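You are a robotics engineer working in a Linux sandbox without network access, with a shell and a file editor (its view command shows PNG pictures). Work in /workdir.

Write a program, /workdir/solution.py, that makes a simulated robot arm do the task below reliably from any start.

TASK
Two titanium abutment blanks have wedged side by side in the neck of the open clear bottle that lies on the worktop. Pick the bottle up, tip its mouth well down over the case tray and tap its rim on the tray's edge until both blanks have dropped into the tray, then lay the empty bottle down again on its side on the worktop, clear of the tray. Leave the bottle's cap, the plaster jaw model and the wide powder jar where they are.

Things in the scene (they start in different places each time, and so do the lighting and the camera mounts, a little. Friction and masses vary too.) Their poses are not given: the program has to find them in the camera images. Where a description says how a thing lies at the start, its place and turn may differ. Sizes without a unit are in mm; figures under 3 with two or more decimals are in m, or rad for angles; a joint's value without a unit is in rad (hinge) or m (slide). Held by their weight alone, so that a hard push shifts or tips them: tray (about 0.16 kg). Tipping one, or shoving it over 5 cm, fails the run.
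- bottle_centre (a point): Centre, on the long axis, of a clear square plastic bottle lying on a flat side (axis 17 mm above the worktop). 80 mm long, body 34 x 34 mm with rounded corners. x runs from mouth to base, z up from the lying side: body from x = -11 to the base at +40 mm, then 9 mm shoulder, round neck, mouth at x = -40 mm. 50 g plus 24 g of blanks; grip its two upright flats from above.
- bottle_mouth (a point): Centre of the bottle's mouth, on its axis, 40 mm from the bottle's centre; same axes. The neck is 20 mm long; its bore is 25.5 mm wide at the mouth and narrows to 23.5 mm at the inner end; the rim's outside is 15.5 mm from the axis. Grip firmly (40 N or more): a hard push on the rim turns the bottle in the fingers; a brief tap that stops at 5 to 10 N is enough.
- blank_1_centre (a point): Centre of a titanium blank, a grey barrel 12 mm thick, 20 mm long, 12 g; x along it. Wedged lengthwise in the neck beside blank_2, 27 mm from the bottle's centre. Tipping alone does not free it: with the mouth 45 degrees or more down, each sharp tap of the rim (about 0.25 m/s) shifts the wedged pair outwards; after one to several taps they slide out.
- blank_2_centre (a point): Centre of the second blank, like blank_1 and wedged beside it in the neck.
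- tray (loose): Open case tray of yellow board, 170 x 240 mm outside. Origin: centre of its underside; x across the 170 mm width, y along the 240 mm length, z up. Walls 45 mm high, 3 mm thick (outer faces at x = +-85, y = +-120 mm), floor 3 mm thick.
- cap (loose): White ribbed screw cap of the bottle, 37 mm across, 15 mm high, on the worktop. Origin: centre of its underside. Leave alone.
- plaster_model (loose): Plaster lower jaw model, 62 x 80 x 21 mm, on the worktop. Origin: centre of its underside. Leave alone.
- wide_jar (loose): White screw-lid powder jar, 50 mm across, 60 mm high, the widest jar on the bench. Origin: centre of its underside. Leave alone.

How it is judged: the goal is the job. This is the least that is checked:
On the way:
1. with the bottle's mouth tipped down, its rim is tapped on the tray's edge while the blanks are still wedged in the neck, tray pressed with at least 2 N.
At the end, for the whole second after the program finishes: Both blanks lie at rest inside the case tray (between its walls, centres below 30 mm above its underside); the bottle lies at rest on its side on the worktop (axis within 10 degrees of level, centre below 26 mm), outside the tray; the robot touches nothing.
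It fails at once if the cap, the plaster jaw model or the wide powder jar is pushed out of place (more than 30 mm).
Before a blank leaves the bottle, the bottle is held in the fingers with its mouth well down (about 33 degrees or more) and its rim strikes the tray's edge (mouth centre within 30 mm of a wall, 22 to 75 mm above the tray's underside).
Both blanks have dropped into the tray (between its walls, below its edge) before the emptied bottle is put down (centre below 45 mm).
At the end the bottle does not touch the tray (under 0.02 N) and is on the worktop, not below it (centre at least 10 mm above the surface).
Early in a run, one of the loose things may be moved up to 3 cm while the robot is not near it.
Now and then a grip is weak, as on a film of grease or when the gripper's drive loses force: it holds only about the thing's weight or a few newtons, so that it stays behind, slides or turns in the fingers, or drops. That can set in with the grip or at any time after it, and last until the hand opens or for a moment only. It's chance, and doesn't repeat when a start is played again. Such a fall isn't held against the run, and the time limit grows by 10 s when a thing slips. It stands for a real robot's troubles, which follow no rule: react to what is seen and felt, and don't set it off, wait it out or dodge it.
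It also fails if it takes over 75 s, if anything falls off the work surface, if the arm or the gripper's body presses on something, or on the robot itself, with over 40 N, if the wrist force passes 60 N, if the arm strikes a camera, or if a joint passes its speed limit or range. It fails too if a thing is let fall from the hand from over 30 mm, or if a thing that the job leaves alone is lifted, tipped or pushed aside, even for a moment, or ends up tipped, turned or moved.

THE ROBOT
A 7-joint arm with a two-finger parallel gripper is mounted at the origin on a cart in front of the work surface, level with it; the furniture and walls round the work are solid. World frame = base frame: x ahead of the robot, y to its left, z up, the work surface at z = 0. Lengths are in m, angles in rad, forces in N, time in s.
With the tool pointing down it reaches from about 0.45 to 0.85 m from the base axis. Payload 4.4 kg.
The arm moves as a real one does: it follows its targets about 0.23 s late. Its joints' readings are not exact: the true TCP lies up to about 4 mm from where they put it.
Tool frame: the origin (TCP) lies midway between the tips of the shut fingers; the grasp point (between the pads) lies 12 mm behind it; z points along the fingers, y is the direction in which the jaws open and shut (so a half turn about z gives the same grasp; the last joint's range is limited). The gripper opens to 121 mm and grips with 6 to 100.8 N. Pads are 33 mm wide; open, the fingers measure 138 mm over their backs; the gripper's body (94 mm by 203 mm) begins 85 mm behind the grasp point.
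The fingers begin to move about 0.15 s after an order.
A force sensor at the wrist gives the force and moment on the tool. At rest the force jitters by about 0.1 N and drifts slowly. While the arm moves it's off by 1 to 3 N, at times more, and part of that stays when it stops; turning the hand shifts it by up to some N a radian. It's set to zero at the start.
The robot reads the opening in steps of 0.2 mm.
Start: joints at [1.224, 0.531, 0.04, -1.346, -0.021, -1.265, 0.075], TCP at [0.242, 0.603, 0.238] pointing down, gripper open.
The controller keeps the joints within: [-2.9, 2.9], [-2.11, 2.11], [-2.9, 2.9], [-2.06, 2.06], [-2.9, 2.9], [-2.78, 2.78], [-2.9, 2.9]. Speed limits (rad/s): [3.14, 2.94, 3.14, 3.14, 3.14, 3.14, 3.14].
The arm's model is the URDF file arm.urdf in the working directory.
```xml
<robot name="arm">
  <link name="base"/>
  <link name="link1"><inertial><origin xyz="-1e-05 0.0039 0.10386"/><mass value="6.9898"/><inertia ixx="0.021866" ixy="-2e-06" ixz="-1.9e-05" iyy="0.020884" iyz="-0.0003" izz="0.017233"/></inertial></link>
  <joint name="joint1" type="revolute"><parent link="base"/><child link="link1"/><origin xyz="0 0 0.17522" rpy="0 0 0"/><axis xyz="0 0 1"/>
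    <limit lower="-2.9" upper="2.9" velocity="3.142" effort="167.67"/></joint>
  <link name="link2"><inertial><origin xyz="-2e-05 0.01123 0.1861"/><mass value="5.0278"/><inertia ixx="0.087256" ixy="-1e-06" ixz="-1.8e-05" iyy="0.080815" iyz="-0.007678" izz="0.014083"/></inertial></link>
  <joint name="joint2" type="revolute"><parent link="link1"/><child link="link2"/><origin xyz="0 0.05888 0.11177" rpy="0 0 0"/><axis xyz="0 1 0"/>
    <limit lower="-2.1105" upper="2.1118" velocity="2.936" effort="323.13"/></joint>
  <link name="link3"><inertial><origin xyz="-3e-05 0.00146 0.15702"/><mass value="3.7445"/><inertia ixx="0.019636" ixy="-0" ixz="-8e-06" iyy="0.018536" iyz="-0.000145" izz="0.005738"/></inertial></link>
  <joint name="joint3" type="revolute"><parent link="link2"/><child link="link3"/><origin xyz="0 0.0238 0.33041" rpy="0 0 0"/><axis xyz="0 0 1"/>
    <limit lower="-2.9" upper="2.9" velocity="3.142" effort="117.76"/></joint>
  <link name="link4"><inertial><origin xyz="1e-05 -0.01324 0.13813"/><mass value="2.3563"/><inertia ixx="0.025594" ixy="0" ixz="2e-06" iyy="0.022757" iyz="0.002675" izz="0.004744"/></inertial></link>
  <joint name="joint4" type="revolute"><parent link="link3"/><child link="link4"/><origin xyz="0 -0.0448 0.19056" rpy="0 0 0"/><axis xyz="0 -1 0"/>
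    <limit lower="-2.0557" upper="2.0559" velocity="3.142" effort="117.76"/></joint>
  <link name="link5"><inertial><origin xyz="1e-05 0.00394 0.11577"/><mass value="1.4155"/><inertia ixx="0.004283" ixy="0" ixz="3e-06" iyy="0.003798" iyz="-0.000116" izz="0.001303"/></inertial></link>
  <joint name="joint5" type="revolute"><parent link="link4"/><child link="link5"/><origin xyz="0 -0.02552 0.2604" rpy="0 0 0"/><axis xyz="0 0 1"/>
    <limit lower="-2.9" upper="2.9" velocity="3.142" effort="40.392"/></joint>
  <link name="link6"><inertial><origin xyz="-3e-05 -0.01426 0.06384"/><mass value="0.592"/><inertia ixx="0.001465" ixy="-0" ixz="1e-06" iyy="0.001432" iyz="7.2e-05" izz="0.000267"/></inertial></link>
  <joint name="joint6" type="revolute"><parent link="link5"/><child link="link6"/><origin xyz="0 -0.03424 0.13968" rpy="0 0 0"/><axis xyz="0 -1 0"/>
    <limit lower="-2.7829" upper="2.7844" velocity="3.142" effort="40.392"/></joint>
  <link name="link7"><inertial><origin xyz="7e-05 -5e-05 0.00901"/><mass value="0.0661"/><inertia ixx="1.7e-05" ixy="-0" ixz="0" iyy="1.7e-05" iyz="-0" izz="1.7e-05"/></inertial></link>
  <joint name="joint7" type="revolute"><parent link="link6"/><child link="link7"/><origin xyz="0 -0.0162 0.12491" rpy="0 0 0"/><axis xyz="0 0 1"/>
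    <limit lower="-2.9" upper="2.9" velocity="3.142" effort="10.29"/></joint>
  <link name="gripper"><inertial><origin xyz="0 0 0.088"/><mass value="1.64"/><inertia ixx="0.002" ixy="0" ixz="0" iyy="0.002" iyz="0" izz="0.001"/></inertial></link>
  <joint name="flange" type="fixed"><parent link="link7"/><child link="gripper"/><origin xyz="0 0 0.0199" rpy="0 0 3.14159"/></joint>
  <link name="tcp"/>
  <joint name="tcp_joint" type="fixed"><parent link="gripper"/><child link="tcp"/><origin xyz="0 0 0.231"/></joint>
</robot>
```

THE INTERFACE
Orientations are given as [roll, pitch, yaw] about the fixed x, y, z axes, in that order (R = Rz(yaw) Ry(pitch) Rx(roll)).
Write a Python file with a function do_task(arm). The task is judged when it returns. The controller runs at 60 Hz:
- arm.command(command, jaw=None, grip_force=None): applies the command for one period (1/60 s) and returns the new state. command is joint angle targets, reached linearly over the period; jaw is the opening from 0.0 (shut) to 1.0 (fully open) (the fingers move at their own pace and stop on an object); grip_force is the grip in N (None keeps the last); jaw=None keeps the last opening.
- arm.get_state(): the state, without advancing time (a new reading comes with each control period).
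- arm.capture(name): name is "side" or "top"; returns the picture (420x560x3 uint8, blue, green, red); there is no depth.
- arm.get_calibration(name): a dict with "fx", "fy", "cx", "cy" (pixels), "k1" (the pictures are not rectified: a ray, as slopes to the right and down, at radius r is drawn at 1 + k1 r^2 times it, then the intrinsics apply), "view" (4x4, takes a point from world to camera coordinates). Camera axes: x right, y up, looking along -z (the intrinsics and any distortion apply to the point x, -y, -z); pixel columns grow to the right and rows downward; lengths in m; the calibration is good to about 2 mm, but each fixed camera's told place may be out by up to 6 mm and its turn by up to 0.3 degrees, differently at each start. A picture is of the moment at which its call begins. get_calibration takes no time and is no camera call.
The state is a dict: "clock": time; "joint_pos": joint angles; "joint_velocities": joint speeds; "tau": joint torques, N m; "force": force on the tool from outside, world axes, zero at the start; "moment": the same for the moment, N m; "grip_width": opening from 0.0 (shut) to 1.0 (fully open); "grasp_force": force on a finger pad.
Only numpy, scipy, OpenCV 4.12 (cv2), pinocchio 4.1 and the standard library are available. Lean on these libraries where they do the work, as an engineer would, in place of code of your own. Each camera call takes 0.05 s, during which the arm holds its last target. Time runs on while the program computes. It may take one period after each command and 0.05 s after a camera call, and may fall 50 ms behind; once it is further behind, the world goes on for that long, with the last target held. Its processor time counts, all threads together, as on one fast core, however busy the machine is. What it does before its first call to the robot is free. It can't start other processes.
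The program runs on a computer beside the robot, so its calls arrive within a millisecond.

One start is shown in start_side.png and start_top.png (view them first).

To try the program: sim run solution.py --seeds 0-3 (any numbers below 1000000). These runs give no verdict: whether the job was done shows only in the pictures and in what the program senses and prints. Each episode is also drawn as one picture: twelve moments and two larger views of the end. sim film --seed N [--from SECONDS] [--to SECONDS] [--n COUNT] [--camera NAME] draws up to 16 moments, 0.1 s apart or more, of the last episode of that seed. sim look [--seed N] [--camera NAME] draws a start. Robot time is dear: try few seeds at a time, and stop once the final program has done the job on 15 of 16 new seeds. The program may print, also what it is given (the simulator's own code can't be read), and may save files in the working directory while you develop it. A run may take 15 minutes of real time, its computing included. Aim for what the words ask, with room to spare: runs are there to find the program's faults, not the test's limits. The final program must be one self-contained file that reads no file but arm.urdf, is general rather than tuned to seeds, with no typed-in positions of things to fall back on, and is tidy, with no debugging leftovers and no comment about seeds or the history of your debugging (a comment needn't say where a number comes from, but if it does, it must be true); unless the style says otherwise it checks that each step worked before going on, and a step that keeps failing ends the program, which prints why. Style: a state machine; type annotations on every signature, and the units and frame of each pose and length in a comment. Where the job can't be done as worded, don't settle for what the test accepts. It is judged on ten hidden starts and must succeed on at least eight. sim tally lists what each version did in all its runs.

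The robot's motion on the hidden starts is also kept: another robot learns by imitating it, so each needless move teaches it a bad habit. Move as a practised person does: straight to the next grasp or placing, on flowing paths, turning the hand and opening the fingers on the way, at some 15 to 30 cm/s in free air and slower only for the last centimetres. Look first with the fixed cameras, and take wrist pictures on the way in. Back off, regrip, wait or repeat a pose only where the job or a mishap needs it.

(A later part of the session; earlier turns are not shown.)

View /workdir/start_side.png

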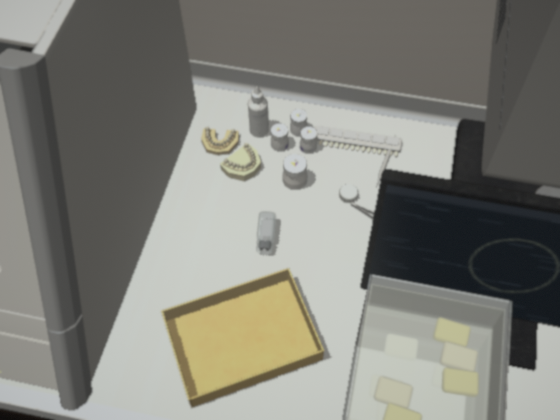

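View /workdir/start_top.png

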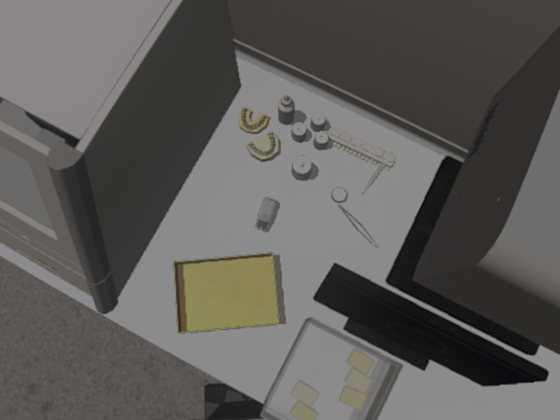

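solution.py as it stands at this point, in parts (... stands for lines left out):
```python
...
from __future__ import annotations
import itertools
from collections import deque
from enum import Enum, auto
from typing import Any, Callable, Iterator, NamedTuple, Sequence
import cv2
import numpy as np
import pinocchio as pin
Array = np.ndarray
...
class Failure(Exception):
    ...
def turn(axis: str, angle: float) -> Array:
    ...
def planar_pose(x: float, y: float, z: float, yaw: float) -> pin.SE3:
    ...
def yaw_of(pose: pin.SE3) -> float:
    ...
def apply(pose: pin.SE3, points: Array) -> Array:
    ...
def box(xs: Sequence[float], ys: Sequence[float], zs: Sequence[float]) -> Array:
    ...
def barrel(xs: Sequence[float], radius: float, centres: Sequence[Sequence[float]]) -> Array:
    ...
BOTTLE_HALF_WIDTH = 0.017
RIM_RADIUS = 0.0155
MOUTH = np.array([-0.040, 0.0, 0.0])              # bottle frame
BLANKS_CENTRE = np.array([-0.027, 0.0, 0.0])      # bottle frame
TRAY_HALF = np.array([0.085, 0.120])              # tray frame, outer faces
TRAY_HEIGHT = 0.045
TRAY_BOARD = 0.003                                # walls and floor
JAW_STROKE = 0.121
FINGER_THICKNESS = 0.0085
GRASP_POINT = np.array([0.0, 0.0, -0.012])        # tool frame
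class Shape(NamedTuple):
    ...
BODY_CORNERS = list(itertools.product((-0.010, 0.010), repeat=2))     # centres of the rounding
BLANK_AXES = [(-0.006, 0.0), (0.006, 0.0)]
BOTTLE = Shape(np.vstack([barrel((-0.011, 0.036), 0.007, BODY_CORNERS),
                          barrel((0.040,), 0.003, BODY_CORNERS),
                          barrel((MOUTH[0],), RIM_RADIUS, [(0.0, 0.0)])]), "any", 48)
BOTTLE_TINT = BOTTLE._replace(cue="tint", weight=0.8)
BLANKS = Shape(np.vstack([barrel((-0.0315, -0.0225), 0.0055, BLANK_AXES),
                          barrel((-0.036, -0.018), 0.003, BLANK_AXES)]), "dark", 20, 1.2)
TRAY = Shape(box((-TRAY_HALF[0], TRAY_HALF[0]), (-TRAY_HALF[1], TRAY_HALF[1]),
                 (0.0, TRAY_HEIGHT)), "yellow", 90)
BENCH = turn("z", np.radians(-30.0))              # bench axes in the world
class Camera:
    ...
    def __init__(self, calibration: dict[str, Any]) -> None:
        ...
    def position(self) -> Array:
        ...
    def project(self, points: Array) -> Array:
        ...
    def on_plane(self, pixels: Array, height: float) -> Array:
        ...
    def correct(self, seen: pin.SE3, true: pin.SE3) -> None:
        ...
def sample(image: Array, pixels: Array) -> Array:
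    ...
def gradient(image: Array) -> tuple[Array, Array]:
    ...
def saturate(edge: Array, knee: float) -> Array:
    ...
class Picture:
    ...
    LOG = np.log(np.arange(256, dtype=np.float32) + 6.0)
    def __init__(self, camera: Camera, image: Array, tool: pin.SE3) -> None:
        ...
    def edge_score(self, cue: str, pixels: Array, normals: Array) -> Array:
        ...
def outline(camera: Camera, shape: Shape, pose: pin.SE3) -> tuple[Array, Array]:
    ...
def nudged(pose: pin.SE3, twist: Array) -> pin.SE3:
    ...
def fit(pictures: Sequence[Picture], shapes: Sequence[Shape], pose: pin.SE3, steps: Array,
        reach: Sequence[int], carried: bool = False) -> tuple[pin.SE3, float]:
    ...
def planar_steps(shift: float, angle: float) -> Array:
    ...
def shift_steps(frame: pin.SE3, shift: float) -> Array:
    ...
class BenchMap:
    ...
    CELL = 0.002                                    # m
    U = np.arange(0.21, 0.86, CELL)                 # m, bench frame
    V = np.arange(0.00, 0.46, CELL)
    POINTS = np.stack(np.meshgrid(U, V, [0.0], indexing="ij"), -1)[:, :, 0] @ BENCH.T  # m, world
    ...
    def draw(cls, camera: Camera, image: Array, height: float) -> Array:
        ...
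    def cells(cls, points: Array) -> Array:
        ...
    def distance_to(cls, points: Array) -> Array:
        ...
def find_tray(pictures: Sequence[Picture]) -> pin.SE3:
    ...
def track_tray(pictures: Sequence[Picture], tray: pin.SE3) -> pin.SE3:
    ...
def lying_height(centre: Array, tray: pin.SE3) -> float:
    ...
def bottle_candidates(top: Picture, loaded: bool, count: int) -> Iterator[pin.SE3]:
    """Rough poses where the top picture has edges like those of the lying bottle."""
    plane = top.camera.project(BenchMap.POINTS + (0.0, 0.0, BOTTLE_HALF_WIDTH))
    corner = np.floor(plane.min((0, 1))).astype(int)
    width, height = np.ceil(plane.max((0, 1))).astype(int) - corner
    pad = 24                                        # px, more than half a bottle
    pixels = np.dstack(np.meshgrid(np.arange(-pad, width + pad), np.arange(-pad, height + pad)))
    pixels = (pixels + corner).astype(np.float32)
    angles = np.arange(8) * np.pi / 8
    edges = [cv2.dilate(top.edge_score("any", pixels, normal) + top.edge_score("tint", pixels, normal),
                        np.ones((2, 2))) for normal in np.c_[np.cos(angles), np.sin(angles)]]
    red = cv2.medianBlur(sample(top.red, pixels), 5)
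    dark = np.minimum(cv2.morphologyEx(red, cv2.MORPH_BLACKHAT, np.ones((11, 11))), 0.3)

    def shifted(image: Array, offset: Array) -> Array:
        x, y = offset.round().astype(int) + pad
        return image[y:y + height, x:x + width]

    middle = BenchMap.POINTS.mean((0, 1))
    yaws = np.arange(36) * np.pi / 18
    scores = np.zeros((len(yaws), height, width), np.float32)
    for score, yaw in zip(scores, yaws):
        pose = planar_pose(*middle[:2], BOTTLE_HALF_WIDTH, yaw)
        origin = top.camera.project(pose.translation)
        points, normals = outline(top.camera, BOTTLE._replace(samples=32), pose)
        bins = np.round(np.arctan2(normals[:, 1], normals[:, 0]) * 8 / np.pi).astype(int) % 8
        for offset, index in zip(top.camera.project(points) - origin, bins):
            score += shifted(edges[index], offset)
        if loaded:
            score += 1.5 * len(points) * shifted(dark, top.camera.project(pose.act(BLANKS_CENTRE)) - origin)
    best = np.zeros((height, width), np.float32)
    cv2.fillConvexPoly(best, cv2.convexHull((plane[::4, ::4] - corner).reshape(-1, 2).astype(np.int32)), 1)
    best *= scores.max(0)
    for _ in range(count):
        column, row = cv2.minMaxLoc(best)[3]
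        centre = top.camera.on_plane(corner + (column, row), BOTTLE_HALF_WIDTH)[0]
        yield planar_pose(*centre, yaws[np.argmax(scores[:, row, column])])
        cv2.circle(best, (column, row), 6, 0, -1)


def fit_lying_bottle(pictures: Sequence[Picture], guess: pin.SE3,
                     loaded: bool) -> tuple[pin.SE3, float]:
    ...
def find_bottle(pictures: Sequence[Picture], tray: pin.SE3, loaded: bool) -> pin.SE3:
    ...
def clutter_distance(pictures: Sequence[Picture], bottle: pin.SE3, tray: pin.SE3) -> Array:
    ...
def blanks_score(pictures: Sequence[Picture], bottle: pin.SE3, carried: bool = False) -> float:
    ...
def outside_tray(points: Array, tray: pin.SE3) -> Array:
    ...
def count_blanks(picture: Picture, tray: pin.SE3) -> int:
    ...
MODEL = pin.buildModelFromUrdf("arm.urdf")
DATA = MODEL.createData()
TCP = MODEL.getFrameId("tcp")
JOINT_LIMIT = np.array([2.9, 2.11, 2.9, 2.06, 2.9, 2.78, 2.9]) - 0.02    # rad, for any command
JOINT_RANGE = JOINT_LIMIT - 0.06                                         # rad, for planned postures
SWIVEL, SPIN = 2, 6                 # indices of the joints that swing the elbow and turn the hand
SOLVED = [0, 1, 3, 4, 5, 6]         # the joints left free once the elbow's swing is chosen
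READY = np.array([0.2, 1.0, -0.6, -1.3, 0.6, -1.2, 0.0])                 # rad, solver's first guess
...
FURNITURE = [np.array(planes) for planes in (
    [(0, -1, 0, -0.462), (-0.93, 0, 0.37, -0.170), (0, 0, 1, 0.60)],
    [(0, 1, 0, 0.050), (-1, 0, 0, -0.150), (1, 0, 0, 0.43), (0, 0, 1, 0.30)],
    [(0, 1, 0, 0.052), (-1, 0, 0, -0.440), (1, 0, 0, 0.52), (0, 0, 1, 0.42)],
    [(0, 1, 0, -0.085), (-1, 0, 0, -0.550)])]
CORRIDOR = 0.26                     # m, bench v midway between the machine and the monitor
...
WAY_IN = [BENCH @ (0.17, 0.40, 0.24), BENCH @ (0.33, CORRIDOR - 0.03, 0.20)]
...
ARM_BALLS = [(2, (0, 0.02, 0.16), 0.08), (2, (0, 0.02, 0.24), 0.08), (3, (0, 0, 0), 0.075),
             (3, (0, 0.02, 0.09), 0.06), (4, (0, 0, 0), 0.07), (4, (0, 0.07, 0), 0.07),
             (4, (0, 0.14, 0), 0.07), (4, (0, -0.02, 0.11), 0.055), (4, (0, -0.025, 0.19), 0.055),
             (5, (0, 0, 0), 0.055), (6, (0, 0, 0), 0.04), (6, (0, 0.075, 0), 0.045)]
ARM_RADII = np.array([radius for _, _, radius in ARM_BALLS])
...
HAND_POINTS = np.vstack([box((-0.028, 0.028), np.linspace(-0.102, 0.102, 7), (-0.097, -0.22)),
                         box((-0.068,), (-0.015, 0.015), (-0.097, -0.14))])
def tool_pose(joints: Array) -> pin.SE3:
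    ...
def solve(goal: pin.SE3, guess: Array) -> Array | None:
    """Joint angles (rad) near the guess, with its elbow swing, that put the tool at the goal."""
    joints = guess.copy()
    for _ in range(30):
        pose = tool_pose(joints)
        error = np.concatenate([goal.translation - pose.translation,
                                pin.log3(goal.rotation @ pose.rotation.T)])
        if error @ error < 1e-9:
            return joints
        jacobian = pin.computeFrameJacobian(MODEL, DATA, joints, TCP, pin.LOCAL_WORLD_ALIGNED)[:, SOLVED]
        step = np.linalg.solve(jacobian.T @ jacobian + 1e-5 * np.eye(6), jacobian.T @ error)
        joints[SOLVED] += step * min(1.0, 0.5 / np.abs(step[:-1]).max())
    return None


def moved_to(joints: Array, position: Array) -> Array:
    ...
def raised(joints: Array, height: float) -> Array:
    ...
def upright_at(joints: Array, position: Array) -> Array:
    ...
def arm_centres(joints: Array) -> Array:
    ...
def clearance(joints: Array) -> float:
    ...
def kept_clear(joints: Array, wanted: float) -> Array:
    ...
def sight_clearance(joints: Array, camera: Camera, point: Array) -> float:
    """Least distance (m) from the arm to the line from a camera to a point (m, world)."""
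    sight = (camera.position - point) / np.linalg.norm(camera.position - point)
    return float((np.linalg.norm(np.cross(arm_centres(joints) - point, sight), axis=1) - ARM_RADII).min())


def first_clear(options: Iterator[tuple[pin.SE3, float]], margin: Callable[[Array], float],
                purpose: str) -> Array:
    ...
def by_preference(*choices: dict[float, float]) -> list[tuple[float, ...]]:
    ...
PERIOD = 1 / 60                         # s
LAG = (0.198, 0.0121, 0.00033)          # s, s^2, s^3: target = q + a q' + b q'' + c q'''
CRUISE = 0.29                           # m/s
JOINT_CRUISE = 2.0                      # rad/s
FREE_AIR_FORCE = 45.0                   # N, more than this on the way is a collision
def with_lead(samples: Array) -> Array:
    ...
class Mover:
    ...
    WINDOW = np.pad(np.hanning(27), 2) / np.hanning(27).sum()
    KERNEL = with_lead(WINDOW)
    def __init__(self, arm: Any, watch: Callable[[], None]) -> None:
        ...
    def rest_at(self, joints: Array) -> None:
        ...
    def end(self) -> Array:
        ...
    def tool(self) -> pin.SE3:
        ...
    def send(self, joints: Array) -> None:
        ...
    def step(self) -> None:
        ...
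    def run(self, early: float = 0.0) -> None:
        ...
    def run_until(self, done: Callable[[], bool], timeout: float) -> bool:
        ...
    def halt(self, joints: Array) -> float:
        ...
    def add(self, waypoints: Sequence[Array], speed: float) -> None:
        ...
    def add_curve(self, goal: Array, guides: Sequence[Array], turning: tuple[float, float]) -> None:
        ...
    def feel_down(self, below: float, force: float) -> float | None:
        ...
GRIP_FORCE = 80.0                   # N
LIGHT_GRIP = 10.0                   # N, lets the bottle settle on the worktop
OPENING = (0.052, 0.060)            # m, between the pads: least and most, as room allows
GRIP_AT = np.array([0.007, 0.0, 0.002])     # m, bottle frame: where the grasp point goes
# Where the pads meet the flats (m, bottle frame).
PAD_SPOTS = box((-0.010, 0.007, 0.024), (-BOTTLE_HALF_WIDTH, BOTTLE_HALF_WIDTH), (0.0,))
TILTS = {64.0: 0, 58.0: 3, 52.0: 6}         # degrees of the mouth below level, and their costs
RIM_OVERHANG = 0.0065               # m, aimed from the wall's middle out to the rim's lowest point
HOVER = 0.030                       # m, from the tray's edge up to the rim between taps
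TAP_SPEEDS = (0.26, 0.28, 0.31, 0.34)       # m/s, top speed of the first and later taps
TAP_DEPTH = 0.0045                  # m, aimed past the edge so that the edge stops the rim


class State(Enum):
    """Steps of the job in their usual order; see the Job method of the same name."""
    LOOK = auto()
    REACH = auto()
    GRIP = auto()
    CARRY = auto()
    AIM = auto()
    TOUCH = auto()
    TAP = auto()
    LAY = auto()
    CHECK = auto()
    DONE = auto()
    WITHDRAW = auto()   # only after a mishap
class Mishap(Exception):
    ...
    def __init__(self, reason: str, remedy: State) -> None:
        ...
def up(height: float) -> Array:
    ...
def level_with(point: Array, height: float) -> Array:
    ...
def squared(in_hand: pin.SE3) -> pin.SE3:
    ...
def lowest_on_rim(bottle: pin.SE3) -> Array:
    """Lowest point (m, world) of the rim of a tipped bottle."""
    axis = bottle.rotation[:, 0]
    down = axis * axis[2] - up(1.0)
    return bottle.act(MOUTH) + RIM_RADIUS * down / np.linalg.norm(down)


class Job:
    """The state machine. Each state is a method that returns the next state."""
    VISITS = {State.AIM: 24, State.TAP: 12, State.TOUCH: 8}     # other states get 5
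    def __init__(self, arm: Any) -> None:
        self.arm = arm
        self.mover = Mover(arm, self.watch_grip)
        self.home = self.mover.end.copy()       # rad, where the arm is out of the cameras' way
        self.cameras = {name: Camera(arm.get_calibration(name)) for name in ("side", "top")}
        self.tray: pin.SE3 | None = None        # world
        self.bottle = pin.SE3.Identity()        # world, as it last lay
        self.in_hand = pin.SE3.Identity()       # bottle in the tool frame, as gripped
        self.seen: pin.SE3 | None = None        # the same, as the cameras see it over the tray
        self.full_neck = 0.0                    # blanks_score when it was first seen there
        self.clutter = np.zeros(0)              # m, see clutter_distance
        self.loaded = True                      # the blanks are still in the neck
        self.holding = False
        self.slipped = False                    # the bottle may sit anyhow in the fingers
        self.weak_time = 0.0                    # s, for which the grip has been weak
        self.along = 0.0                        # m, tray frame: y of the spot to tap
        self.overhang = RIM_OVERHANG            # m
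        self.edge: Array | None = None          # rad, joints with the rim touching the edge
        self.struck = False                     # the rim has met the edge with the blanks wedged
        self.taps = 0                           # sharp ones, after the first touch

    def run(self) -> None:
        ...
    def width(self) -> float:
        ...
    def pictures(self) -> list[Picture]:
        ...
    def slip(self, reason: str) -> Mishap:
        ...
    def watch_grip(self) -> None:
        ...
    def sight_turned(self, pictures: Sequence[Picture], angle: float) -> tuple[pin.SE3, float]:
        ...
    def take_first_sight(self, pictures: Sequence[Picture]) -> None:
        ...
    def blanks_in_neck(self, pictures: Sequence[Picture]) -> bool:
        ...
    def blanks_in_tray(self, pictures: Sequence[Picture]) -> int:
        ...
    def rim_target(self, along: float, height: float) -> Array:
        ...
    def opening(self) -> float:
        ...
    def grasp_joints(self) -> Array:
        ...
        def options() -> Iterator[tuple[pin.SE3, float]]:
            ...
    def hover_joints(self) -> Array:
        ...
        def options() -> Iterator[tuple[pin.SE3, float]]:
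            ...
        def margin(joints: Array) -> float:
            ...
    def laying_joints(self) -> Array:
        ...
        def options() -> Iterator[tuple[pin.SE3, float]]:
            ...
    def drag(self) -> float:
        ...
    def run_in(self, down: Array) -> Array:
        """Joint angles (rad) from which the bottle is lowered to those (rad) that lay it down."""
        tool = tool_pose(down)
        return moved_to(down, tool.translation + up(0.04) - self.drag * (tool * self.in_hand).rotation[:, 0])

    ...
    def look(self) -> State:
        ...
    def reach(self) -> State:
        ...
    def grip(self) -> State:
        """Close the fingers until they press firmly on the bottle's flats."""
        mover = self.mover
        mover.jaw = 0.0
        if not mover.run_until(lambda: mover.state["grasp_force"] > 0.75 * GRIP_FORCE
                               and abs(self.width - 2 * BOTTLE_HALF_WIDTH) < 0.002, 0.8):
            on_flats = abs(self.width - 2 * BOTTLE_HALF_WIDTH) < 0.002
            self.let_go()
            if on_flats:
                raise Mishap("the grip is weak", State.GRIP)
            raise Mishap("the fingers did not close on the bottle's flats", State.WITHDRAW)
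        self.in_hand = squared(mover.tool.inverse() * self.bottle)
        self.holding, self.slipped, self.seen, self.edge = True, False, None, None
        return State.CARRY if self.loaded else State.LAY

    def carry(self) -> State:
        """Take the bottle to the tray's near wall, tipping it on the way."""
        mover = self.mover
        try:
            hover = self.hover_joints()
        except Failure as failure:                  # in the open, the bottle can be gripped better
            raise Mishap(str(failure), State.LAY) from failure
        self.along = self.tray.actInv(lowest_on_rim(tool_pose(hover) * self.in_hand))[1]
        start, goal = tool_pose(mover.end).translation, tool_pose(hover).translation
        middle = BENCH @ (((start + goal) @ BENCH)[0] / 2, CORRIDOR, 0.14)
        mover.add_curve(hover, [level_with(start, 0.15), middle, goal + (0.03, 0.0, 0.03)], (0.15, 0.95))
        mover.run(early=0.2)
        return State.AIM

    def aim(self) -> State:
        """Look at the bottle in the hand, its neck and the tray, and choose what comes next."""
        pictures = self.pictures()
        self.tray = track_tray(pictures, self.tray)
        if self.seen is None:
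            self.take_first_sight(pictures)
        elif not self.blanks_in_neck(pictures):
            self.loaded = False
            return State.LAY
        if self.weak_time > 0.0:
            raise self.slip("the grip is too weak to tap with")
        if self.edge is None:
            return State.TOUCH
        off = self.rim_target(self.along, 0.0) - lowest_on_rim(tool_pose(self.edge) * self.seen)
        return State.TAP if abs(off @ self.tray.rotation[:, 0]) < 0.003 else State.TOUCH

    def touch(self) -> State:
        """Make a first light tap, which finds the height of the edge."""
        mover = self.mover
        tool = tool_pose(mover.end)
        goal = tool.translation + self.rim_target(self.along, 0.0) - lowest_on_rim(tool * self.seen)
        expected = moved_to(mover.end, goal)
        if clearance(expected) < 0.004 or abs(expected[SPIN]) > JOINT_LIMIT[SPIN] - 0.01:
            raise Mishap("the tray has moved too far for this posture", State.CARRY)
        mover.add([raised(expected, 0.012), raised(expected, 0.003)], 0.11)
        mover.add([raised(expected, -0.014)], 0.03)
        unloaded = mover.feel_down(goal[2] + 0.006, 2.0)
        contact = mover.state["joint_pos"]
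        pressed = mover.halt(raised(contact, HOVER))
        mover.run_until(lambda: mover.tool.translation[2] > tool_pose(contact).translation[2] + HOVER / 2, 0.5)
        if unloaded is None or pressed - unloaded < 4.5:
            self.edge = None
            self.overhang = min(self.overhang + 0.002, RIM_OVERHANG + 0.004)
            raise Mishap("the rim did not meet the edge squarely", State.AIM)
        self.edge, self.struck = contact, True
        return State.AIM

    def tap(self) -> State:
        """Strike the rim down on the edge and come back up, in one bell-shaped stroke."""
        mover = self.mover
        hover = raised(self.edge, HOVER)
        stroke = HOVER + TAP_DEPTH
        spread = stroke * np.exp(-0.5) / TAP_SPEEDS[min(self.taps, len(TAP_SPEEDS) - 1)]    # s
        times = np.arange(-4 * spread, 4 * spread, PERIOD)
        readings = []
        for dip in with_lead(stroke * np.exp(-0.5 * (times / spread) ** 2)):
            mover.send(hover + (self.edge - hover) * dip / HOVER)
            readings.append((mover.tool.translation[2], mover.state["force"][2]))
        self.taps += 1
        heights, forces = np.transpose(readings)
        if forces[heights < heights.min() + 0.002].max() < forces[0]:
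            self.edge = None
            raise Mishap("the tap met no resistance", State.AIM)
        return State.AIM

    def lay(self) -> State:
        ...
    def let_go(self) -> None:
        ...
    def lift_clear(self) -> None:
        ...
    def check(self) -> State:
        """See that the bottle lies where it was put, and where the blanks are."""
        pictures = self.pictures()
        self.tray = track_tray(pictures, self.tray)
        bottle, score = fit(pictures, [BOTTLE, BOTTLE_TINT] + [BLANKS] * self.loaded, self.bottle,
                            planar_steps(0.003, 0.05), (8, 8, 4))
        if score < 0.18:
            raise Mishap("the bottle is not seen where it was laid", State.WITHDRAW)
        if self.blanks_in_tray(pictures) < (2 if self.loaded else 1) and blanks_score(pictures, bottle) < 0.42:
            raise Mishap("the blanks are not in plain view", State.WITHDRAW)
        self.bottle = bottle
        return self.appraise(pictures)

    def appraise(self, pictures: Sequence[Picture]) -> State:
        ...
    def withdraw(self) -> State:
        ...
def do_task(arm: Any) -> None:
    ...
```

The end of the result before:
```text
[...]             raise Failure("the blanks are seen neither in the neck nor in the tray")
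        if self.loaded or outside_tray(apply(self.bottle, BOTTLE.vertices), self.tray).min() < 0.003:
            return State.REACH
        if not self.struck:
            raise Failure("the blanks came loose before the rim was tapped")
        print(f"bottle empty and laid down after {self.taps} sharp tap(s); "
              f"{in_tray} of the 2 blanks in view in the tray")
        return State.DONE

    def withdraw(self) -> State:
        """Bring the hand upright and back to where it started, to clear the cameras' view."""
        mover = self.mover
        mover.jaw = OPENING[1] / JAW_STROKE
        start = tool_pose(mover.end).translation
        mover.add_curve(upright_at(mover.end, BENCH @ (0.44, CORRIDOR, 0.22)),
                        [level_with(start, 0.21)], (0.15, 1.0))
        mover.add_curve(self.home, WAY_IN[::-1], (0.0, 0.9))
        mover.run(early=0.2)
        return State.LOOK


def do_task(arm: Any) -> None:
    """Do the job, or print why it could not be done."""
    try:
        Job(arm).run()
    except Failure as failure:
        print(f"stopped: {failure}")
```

```bash
cd /workdir && python - <<'P'
s=open('part_b.py').read()
def rep(a,b):
    global s
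    assert s.count(a)==1,a
    s=s.replace(a,b)
rep("{State.AIM: 24, State.TAP: 12, State.TOUCH: 8}     #","{State.AIM: 32, State.TAP: 18, State.TOUCH: 8}     #")
rep('''TAP_DEPTH =''','''TAPS_PER_GRIP = 6                   # after these, the bottle is laid down and looked at afresh
TAP_DEPTH =''')
rep('''after the first touch
''','''after the first touch
        self.taps_left = 0                      # with the present grip
''')
rep('''        return State.CARRY if self.loaded else State.LAY
''','''        self.taps_left = TAPS_PER_GRIP
        return State.CARRY if self.loaded else State.LAY
''')
rep('''        self.taps += 1
''','''        self.taps += 1
        self.taps_left -= 1
''')
rep('''        if self.edge is None:
            return State.TOUCH
''','''        if self.taps_left == 0:
            raise self.slip("the taps do not free the blanks")
        if self.edge is None:
            return State.TOUCH
''')
rep('''        return moved_to(down, tool.translation + up(0.04) - self.drag * (tool * self.in_hand).rotation[:, 0])
''','''        backwards = (tool * self.in_hand).rotation[:, 0]
        return moved_to(down, tool.translation + up(0.04) - self.drag * backwards)
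''')
rep('''        mover.add_curve(hover, [level_with(start, 0.15), middle, goal + (0.03, 0.0, 0.03)], (0.15, 0.95))
''','''        guides = [level_with(start, 0.15), middle, goal + (0.03, 0.0, 0.03)]
        mover.add_curve(hover, guides, (0.15, 0.95))
''')
rep('''        mover.run_until(lambda: mover.tool.translation[2] > tool_pose(contact).translation[2] + HOVER / 2, 0.5)
''','''        clear = tool_pose(contact).translation[2] + HOVER / 2
        mover.run_until(lambda: mover.tool.translation[2] > clear, 0.5)
''')
rep('''        if self.blanks_in_tray(pictures) < (2 if self.loaded else 1) and blanks_score(pictures, bottle) < 0.42:
''','''        seen_in_tray = self.blanks_in_tray(pictures) >= (2 if self.loaded else 1)
        if not seen_in_tray and blanks_score(pictures, bottle) < 0.42:
''')
rep('''        jacobian = pin.computeFrameJacobian(MODEL, DATA, joints, TCP, pin.LOCAL_WORLD_ALIGNED)[:, SOLVED]
''','''        jacobian = pin.computeFrameJacobian(MODEL, DATA, joints, TCP, pin.LOCAL_WORLD_ALIGNED)
        jacobian = jacobian[:, SOLVED]
''')
rep('''    return float((np.linalg.norm(np.cross(arm_centres(joints) - point, sight), axis=1) - ARM_RADII).min())
''','''    distances = np.linalg.norm(np.cross(arm_centres(joints) - point, sight), axis=1)
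    return float((distances - ARM_RADII).min())
''')
open('part_b.py','w').write(s)
s=open('part_a.py').read()
rep('''            score += 1.5 * len(points) * shifted(dark, top.camera.project(pose.act(BLANKS_CENTRE)) - origin)
''','''            neck = top.camera.project(pose.act(BLANKS_CENTRE)) - origin
            score += 1.5 * len(points) * shifted(dark, neck)
''')
rep('''    cv2.fillConvexPoly(best, cv2.convexHull((plane[::4, ::4] - corner).reshape(-1, 2).astype(np.int32)), 1)
''','''    worktop = (plane[::4, ::4] - corner).reshape(-1, 2).astype(np.int32)
    cv2.fillConvexPoly(best, cv2.convexHull(worktop), 1)
''')
open('part_a.py','w').write(s)
P
cat part_a.py part_b.py > solution.py; awk 'length>104{print FILENAME":"FNR": "length}' solution.py
python - <<'E'
import ast,re
src=open('solution.py').read();t=ast.parse(src)
for n in ast.walk(t):
    if isinstance(n,ast.FunctionDef):
        if n.returns is None or any(a.annotation is None and a.arg not in('self','cls') for a in n.args.args): print('unannotated',n.name)
        if len(re.findall(r'\b'+n.name+r'\b',src))<2: print('unused?',n.name)
for n in t.body:
    if isinstance(n,ast.Assign):
        for x in ast.walk(n.targets[0]):
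            if isinstance(x,ast.Name) and len(re.findall(r'\b'+x.id+r'\b',src))<2: print('unused',x.id)
E
grep -n "print(" solution.py; md5sum solution.py; sim run solution.py --seeds 100-103
```

```text
unused? do_task
unused? look
unused? carry
unused? aim
unused? check
unused? withdraw
782:                print(f"{self.mover.state['clock']:.1f} s, {state.name}: {mishap}")
1131:        print(f"bottle empty and laid down after {self.taps} sharp tap(s); "
1152:        print(f"stopped: {failure}")
ba8e96bbc0bf71db518709c9842c4696  solution.py
seed 100: ran (13.79 s, 0.24 s of it while the program computed)
  peaks (forces smoothed over 0.04 s; joint_speed as a share of its limit): {'wrist_N': 8.63, 'joint_speed': 0.64}
  printed:
    bottle empty and laid down after 1 sharp tap(s); 2 of the 2 blanks in view in the tray
seed 101: ran (14.21 s, 0.24 s of it while the program computed)
  peaks (forces smoothed over 0.04 s; joint_speed as a share of its limit): {'wrist_N': 9.82, 'joint_speed': 0.64}
  printed:
    bottle empty and laid down after 3 sharp tap(s); 2 of the 2 blanks in view in the tray
seed 102: ran (13.02 s, 0.23 s of it while the program computed)
  peaks (forces smoothed over 0.04 s; joint_speed as a share of its limit): {'wrist_N': 16.81, 'joint_speed': 0.64}
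  printed:
    bottle empty and laid down after 1 sharp tap(s); 2 of the 2 blanks in view in the tray
seed 103: ran (12.96 s, 0.14 s of it while the program computed)
  peaks (forces smoothed over 0.04 s; joint_speed as a share of its limit): {'wrist_N': 12.35, 'joint_speed': 0.64}
  printed:
    bottle empty and laid down after 1 sharp tap(s); 2 of the 2 blanks in view in the tray
seed 100 drawn, picture: /workdir/pics/film_117_100.png
seed 101 drawn, picture: /workdir/pics/film_117_101.png
seed 102 drawn, picture: /workdir/pics/film_117_102.png
seed 103 drawn, picture: /workdir/pics/film_117_103.png
4 run
```

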